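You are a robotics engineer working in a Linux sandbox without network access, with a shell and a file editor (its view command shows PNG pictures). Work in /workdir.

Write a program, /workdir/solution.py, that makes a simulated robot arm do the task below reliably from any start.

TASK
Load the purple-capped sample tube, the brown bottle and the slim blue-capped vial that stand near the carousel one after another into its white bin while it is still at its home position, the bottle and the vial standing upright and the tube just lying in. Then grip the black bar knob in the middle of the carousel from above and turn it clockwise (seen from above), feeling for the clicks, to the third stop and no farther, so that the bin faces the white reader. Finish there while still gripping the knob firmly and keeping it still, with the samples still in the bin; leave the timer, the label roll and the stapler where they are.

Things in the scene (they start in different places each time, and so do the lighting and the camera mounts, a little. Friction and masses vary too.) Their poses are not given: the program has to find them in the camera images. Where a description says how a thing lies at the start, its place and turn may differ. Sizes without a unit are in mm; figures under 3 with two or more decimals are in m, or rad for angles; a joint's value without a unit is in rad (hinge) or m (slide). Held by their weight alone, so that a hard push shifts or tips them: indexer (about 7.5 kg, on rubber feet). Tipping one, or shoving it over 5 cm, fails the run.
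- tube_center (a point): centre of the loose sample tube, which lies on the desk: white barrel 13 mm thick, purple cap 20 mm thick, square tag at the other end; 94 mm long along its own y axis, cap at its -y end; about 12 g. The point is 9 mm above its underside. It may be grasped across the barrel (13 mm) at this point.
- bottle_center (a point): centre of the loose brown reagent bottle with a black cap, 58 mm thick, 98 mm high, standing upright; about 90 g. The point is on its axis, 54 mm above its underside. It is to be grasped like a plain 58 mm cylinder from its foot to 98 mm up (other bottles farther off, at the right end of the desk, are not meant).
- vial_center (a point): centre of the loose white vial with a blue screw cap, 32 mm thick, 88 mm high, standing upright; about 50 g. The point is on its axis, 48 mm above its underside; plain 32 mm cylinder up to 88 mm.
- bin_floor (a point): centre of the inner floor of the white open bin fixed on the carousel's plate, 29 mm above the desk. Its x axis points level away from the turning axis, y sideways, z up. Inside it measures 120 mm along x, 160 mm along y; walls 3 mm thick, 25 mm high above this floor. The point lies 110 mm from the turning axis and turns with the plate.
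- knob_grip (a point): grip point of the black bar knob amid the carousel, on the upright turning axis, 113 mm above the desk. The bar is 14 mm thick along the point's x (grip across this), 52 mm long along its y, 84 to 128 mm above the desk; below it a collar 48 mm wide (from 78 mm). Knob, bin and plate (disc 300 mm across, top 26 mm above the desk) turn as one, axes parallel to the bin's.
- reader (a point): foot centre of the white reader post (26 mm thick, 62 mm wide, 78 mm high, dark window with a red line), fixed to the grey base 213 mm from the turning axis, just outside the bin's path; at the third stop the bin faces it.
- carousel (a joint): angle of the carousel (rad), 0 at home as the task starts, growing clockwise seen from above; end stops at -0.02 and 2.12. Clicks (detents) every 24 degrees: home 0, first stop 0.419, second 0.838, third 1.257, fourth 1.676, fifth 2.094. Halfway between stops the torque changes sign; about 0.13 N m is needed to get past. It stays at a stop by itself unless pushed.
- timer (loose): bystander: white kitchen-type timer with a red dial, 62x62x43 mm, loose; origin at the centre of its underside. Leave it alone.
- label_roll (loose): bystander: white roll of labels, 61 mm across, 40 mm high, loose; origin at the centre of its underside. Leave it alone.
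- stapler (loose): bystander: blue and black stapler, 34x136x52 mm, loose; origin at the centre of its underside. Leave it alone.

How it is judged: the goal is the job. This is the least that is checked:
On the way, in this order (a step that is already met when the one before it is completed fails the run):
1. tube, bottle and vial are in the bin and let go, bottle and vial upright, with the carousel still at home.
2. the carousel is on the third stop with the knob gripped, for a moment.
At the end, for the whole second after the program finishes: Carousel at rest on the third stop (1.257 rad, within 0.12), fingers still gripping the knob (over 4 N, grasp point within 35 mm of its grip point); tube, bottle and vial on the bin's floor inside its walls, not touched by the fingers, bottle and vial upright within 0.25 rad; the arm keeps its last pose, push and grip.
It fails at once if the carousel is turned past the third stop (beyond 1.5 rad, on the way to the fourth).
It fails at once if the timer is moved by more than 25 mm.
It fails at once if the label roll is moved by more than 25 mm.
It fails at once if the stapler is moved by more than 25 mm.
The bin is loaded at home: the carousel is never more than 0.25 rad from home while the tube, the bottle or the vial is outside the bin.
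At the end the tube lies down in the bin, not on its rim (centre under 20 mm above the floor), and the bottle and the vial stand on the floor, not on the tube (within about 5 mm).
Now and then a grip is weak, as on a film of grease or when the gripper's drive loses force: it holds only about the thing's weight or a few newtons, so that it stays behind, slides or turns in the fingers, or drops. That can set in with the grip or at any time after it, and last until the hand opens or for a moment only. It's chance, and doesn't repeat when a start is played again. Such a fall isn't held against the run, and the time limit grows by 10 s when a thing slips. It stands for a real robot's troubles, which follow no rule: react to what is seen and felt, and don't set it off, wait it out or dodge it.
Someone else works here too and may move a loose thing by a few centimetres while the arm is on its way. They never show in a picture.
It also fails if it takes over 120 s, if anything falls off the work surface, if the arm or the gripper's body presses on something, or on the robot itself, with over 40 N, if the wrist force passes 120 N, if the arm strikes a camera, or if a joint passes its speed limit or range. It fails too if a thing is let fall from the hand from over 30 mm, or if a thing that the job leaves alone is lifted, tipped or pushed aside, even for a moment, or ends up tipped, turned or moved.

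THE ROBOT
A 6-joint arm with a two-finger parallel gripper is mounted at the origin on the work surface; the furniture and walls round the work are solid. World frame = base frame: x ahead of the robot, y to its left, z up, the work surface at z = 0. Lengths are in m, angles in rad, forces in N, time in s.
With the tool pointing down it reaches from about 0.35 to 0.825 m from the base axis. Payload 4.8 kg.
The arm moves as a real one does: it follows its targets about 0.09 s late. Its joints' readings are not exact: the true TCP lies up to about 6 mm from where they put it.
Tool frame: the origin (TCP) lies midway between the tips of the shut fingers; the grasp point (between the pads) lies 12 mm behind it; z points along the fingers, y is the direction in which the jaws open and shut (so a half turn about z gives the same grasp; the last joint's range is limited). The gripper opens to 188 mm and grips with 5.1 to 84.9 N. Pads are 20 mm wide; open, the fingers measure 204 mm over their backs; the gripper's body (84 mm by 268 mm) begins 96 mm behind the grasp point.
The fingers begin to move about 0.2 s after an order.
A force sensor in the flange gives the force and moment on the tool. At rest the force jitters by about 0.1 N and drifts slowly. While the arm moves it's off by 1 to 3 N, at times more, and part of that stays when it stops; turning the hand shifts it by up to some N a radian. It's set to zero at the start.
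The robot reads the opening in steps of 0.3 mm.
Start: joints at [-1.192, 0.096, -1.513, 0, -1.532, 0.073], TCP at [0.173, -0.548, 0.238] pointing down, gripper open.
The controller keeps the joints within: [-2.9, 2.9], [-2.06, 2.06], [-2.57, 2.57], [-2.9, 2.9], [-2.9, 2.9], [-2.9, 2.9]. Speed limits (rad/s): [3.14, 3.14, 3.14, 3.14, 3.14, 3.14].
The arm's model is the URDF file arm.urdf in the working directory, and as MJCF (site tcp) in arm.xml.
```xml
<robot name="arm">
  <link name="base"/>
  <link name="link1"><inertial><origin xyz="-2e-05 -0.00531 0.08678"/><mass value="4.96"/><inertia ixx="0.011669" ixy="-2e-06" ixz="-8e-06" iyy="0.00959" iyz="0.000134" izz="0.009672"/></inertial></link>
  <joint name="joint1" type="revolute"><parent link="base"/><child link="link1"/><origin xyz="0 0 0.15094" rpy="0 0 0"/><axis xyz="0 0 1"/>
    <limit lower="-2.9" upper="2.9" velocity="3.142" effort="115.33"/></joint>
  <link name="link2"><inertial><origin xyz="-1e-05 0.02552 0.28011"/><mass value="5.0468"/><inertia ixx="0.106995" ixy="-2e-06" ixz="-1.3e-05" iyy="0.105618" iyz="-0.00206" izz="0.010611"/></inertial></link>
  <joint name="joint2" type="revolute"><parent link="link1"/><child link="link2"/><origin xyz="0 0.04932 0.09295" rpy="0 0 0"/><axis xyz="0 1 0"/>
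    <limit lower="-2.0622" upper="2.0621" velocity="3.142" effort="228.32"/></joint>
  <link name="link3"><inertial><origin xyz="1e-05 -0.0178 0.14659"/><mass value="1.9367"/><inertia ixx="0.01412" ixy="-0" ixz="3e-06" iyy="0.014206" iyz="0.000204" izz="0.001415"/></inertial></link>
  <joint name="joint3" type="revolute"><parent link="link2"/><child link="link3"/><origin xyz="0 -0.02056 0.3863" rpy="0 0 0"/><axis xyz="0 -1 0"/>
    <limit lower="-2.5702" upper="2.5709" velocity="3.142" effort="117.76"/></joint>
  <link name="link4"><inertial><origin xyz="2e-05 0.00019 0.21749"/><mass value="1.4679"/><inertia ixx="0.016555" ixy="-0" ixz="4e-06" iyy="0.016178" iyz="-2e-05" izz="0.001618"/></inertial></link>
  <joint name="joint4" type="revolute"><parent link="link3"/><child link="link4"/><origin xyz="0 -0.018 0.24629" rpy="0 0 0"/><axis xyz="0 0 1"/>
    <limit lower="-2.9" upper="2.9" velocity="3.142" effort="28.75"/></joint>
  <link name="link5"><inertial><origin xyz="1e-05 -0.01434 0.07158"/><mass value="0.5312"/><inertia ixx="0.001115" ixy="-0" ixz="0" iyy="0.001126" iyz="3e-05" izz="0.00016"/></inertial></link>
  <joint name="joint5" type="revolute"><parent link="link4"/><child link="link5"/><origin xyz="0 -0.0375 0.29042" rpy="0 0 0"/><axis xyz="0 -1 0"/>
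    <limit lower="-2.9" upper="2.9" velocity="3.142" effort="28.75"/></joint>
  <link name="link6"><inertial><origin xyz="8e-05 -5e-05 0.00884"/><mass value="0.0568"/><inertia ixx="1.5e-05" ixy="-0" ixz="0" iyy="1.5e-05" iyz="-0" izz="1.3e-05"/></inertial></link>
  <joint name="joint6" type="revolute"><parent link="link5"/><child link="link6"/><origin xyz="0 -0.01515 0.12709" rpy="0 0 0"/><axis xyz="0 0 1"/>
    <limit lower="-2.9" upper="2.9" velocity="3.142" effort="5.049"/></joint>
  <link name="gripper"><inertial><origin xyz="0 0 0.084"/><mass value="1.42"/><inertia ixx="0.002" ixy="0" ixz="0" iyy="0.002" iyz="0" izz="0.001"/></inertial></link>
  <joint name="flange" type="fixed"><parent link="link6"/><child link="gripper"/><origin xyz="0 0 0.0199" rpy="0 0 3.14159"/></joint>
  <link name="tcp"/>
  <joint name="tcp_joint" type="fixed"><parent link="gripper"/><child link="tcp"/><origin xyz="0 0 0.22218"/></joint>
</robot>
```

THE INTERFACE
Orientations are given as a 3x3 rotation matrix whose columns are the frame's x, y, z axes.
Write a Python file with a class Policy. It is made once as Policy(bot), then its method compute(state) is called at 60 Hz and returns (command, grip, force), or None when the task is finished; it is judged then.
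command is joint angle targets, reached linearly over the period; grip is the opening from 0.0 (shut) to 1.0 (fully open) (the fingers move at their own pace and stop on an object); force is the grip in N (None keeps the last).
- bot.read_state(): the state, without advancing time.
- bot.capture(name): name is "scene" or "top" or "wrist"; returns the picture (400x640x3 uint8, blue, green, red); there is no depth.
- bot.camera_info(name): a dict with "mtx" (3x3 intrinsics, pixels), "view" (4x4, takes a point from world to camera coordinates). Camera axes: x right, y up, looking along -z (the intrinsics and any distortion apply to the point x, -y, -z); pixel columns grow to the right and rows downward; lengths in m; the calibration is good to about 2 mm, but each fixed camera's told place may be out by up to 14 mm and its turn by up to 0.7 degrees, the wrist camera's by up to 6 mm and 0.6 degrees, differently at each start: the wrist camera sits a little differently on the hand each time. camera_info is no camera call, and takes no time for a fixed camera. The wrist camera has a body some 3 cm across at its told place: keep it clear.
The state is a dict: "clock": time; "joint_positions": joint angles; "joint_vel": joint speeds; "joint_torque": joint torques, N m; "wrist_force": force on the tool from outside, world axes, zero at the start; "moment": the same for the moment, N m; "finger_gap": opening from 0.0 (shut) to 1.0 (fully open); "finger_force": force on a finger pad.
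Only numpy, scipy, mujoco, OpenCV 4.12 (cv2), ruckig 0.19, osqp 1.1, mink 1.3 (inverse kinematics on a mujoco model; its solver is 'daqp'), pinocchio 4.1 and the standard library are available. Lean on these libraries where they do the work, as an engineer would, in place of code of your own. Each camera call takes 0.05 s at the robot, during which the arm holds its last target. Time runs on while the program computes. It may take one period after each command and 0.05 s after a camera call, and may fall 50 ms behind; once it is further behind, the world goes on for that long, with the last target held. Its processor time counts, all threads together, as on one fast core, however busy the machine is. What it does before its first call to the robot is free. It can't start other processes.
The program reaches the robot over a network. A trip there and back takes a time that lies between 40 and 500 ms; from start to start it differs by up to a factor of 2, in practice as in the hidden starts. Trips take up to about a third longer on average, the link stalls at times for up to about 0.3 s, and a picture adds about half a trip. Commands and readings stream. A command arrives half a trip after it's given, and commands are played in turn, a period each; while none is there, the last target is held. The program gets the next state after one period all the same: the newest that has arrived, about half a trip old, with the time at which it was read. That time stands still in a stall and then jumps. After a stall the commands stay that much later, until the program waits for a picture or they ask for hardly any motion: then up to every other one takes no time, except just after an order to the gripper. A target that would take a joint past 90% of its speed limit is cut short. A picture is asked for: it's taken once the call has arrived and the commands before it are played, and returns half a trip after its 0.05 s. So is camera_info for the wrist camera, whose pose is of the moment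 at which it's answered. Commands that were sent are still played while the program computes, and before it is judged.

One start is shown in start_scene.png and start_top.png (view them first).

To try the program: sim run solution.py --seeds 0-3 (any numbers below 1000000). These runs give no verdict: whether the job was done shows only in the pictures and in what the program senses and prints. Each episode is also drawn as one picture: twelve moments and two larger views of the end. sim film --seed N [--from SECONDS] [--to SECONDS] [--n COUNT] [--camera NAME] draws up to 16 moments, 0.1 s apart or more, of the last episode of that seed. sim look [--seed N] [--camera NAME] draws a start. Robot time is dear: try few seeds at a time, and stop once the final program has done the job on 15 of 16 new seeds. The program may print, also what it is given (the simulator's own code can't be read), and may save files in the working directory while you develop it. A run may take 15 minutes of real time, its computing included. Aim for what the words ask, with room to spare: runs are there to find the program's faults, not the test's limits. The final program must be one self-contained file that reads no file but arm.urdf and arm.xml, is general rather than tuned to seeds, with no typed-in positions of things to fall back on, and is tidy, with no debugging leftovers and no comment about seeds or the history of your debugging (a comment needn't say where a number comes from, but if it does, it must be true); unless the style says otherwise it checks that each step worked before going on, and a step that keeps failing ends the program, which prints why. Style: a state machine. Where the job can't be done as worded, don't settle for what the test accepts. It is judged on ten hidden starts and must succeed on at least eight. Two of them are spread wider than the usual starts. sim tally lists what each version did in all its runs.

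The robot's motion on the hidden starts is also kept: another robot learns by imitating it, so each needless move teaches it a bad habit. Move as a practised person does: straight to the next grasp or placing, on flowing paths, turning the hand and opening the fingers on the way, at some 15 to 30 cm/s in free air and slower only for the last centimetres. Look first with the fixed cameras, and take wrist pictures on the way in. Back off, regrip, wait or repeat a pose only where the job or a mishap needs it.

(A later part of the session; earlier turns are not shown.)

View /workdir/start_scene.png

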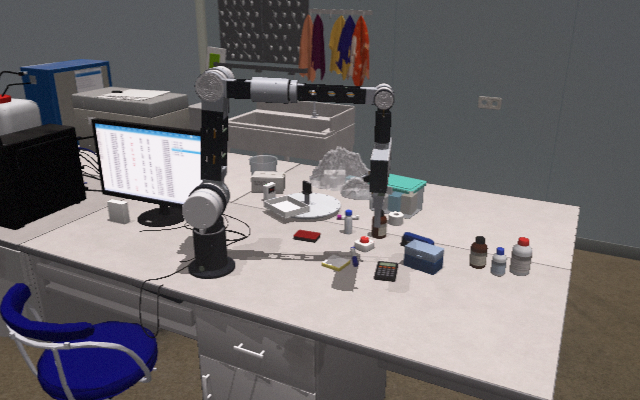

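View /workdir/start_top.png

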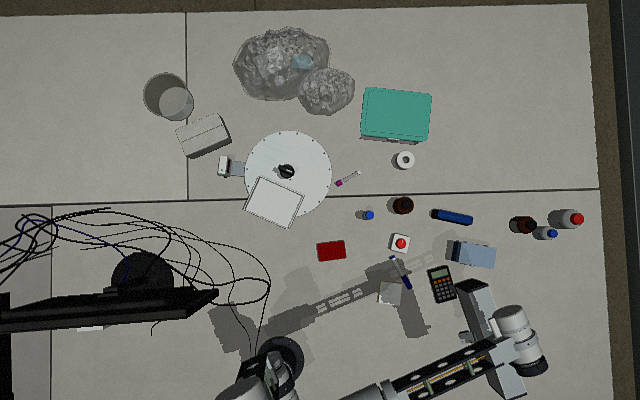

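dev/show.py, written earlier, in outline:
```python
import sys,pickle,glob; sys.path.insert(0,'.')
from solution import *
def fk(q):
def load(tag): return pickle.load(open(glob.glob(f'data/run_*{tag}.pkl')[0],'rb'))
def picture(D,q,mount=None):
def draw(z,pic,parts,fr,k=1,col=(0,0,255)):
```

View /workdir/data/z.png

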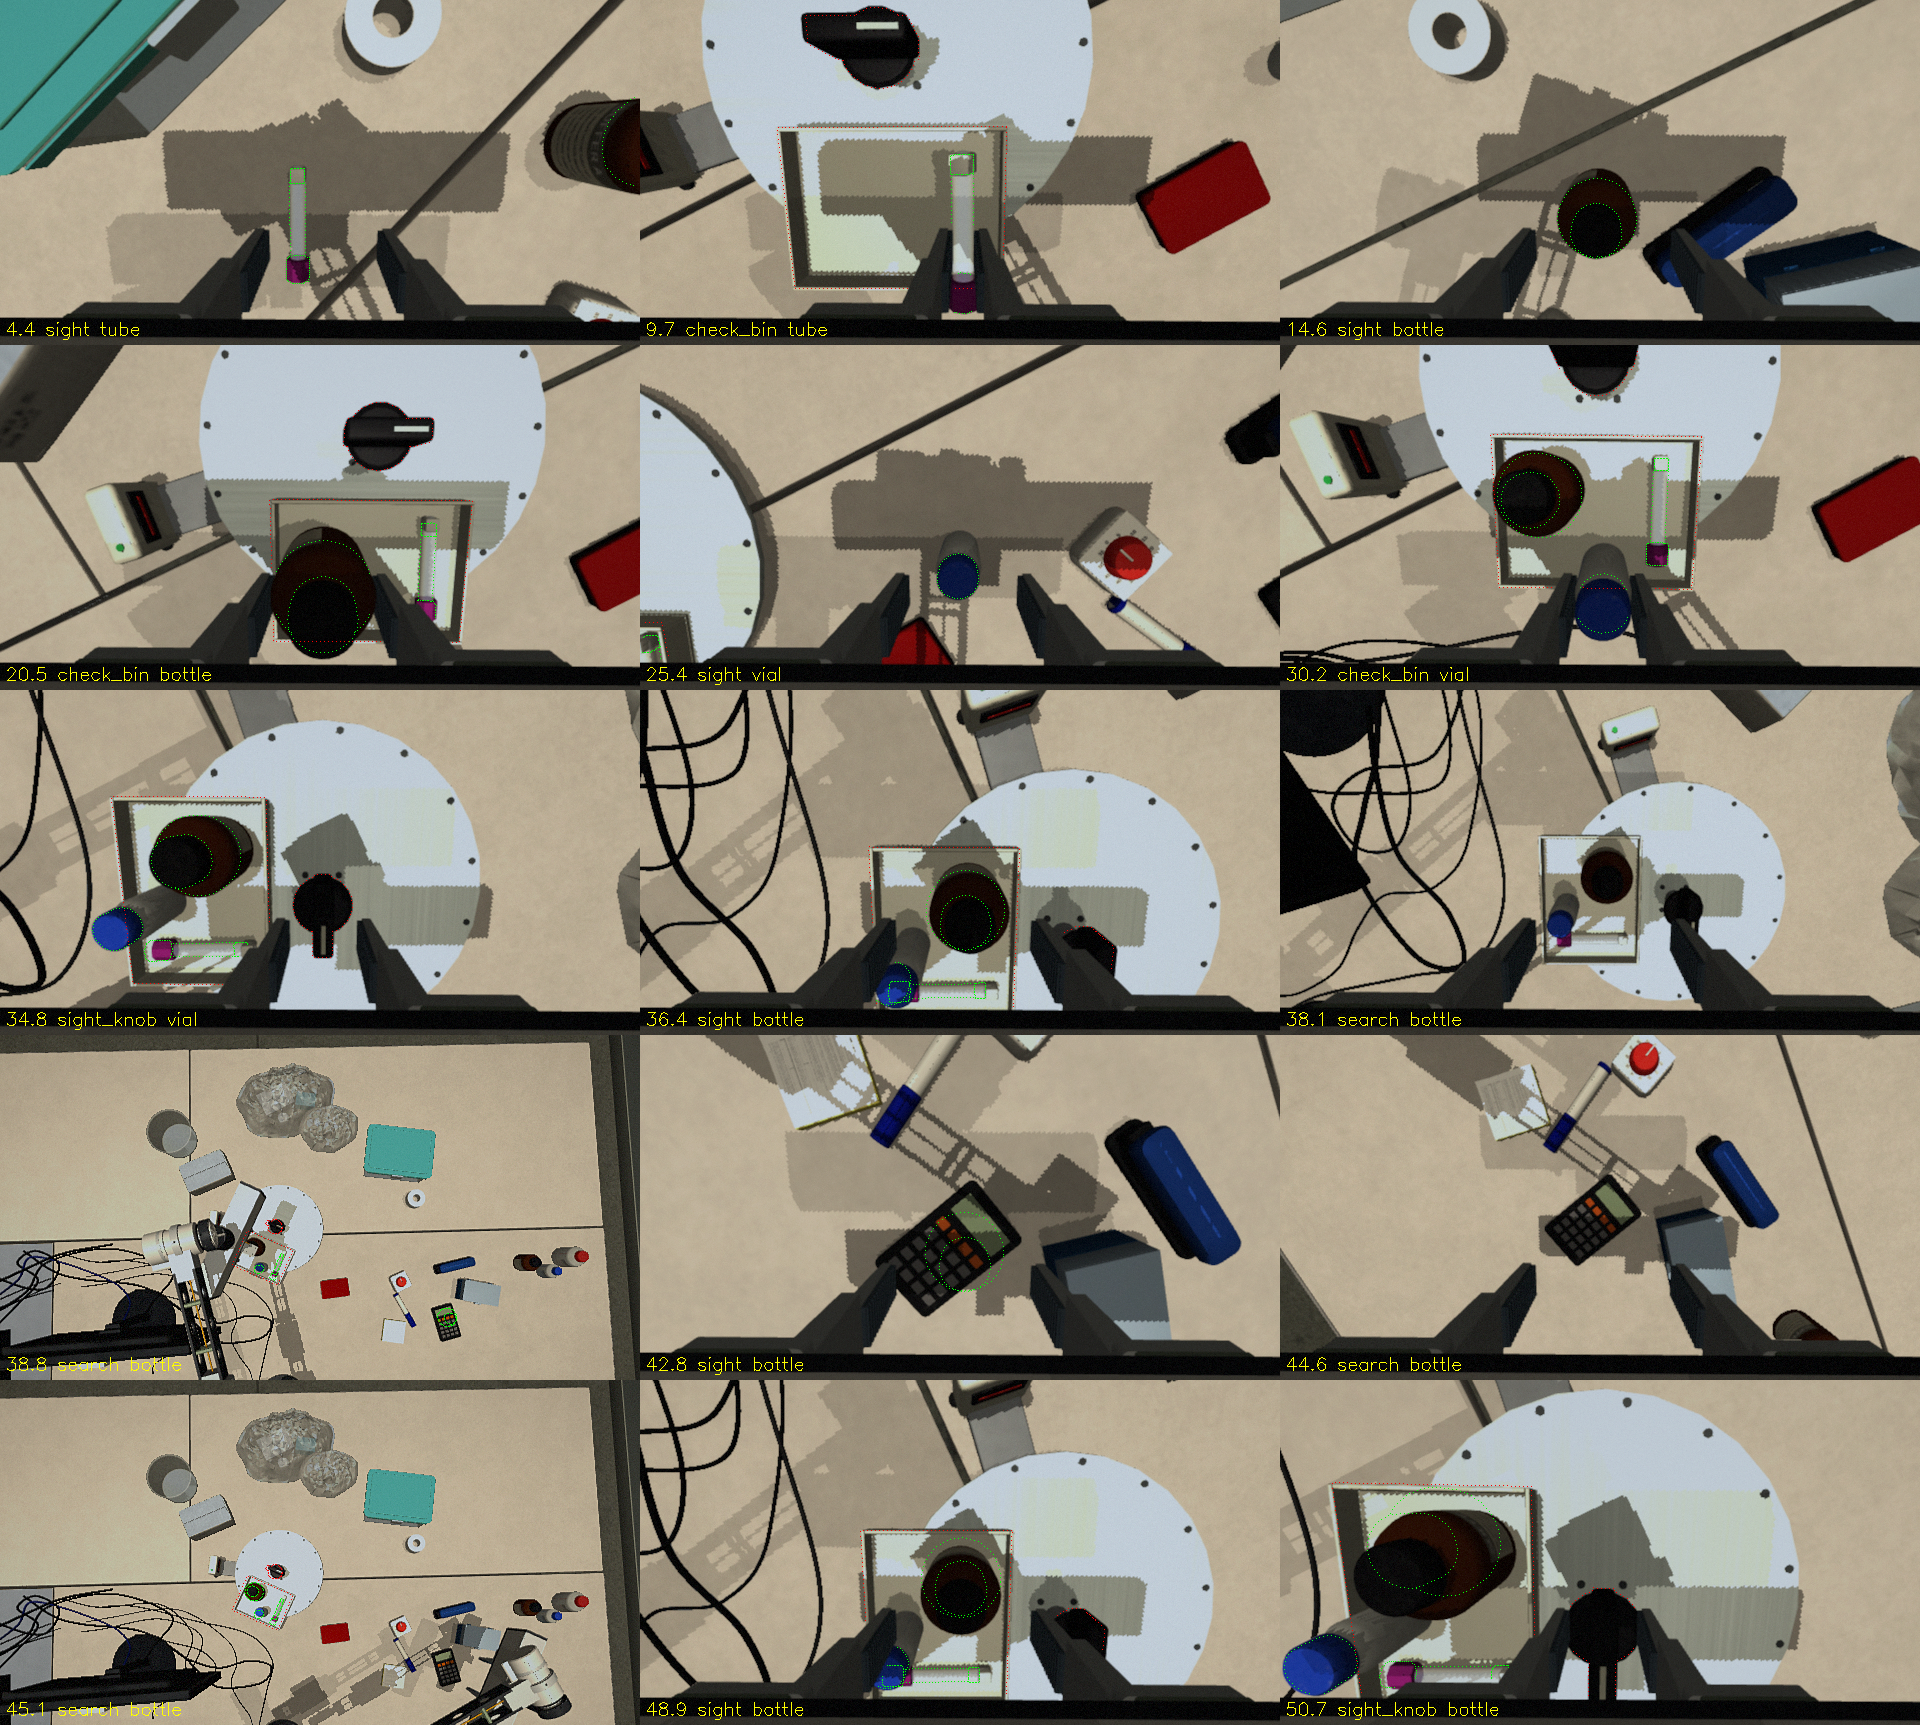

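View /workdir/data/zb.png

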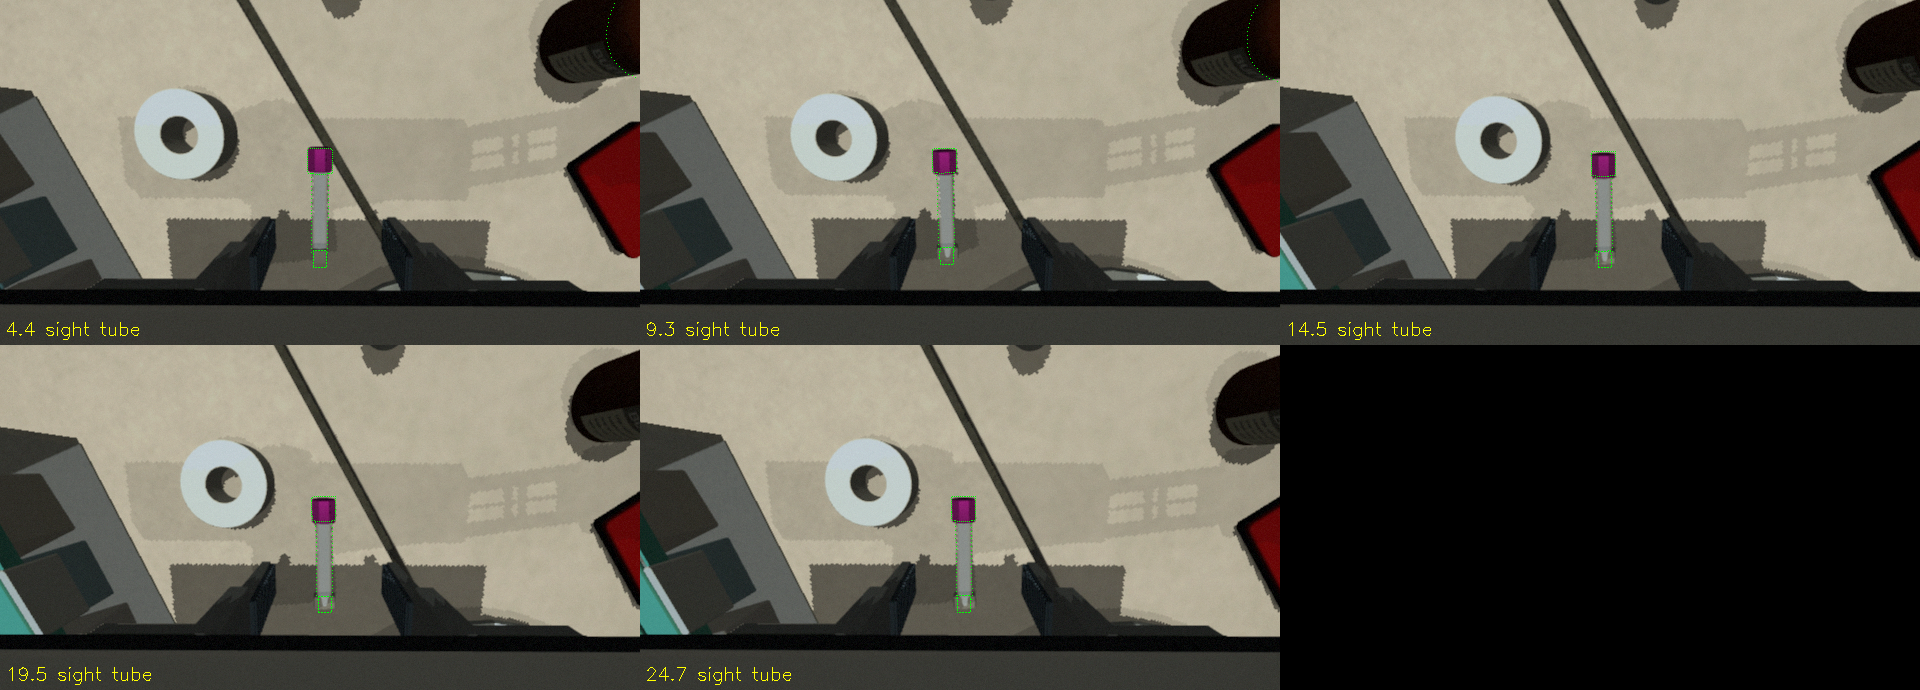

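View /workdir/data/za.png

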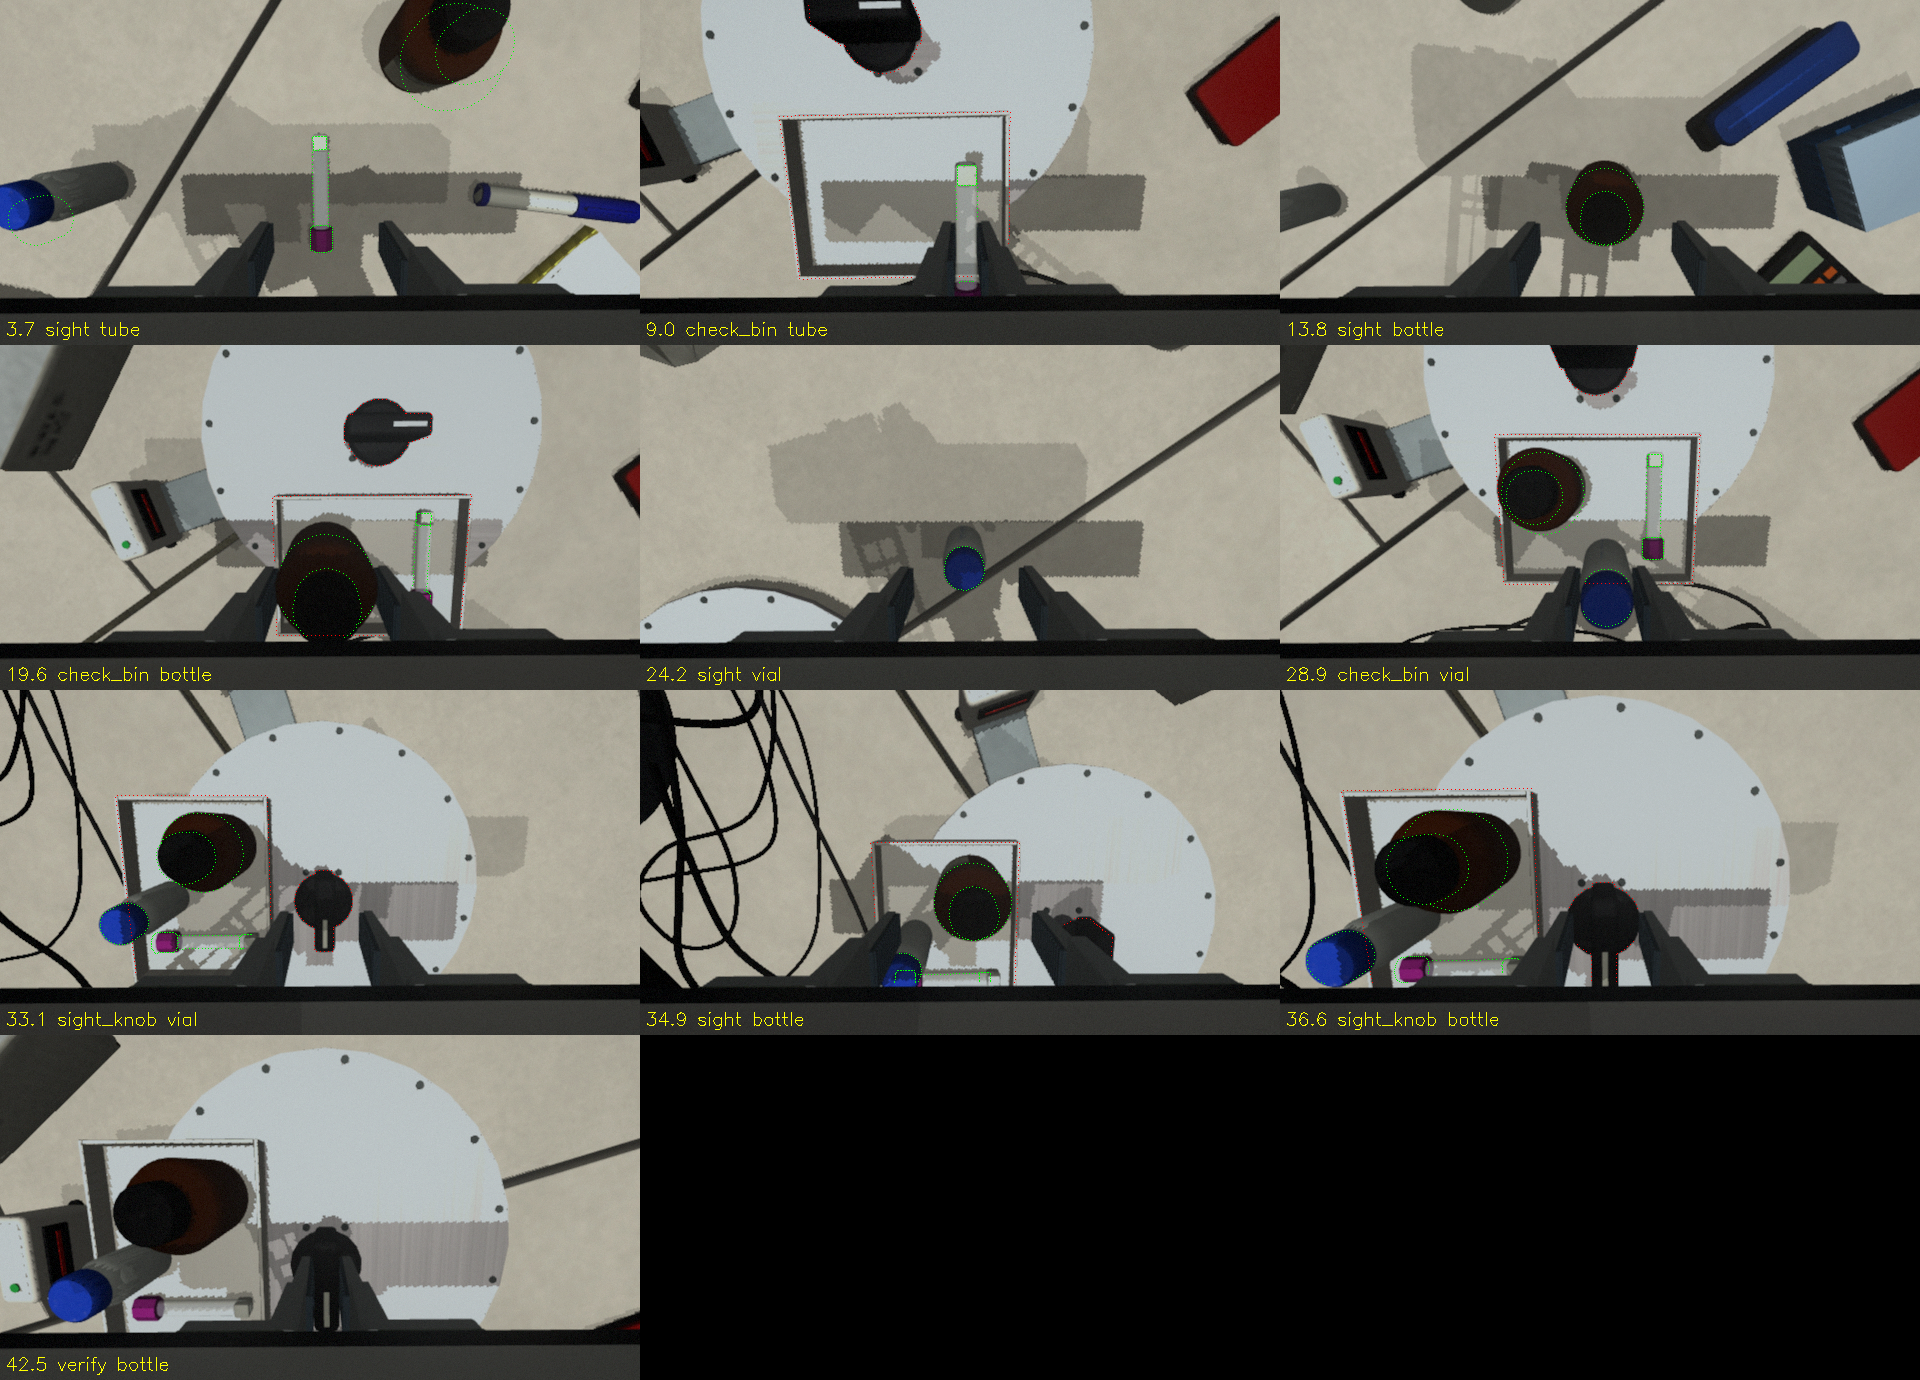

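```bash
cd /workdir; cat > dev/zb.py <<'E'
from show import *
o=[]
for tag in ['6720','5374','7385','5572','6272']:
    D=load(tag);row=[]
    for ph,sm in [('sight','bottle'),('check_bin','bottle'),('check_bin','vial'),('sight_knob','vial'),('verify',None)]:
        q=[a for a in D['pics'] if a['phase']==ph and (sm is None or a['sample']==sm)][0];pic=picture(D,q)
        c={'sight':(325,215),'check_bin':(325,250) if sm=='bottle' else (255,150),'sight_knob':(195,165),'verify':(180,175)}[ph]
        z=(255*np.clip(pic.image/pic.brightness,0,1)**.55).astype(np.uint8)
        row.append(cv2.resize(z[c[1]-80:c[1]+80,c[0]-80:c[0]+80],(384,384),interpolation=cv2.INTER_CUBIC))
    o.append(np.hstack(row))
cv2.imwrite('data/z.png',np.vstack(o))
E
python3 dev/zb.py
```

View /workdir/data/z.png

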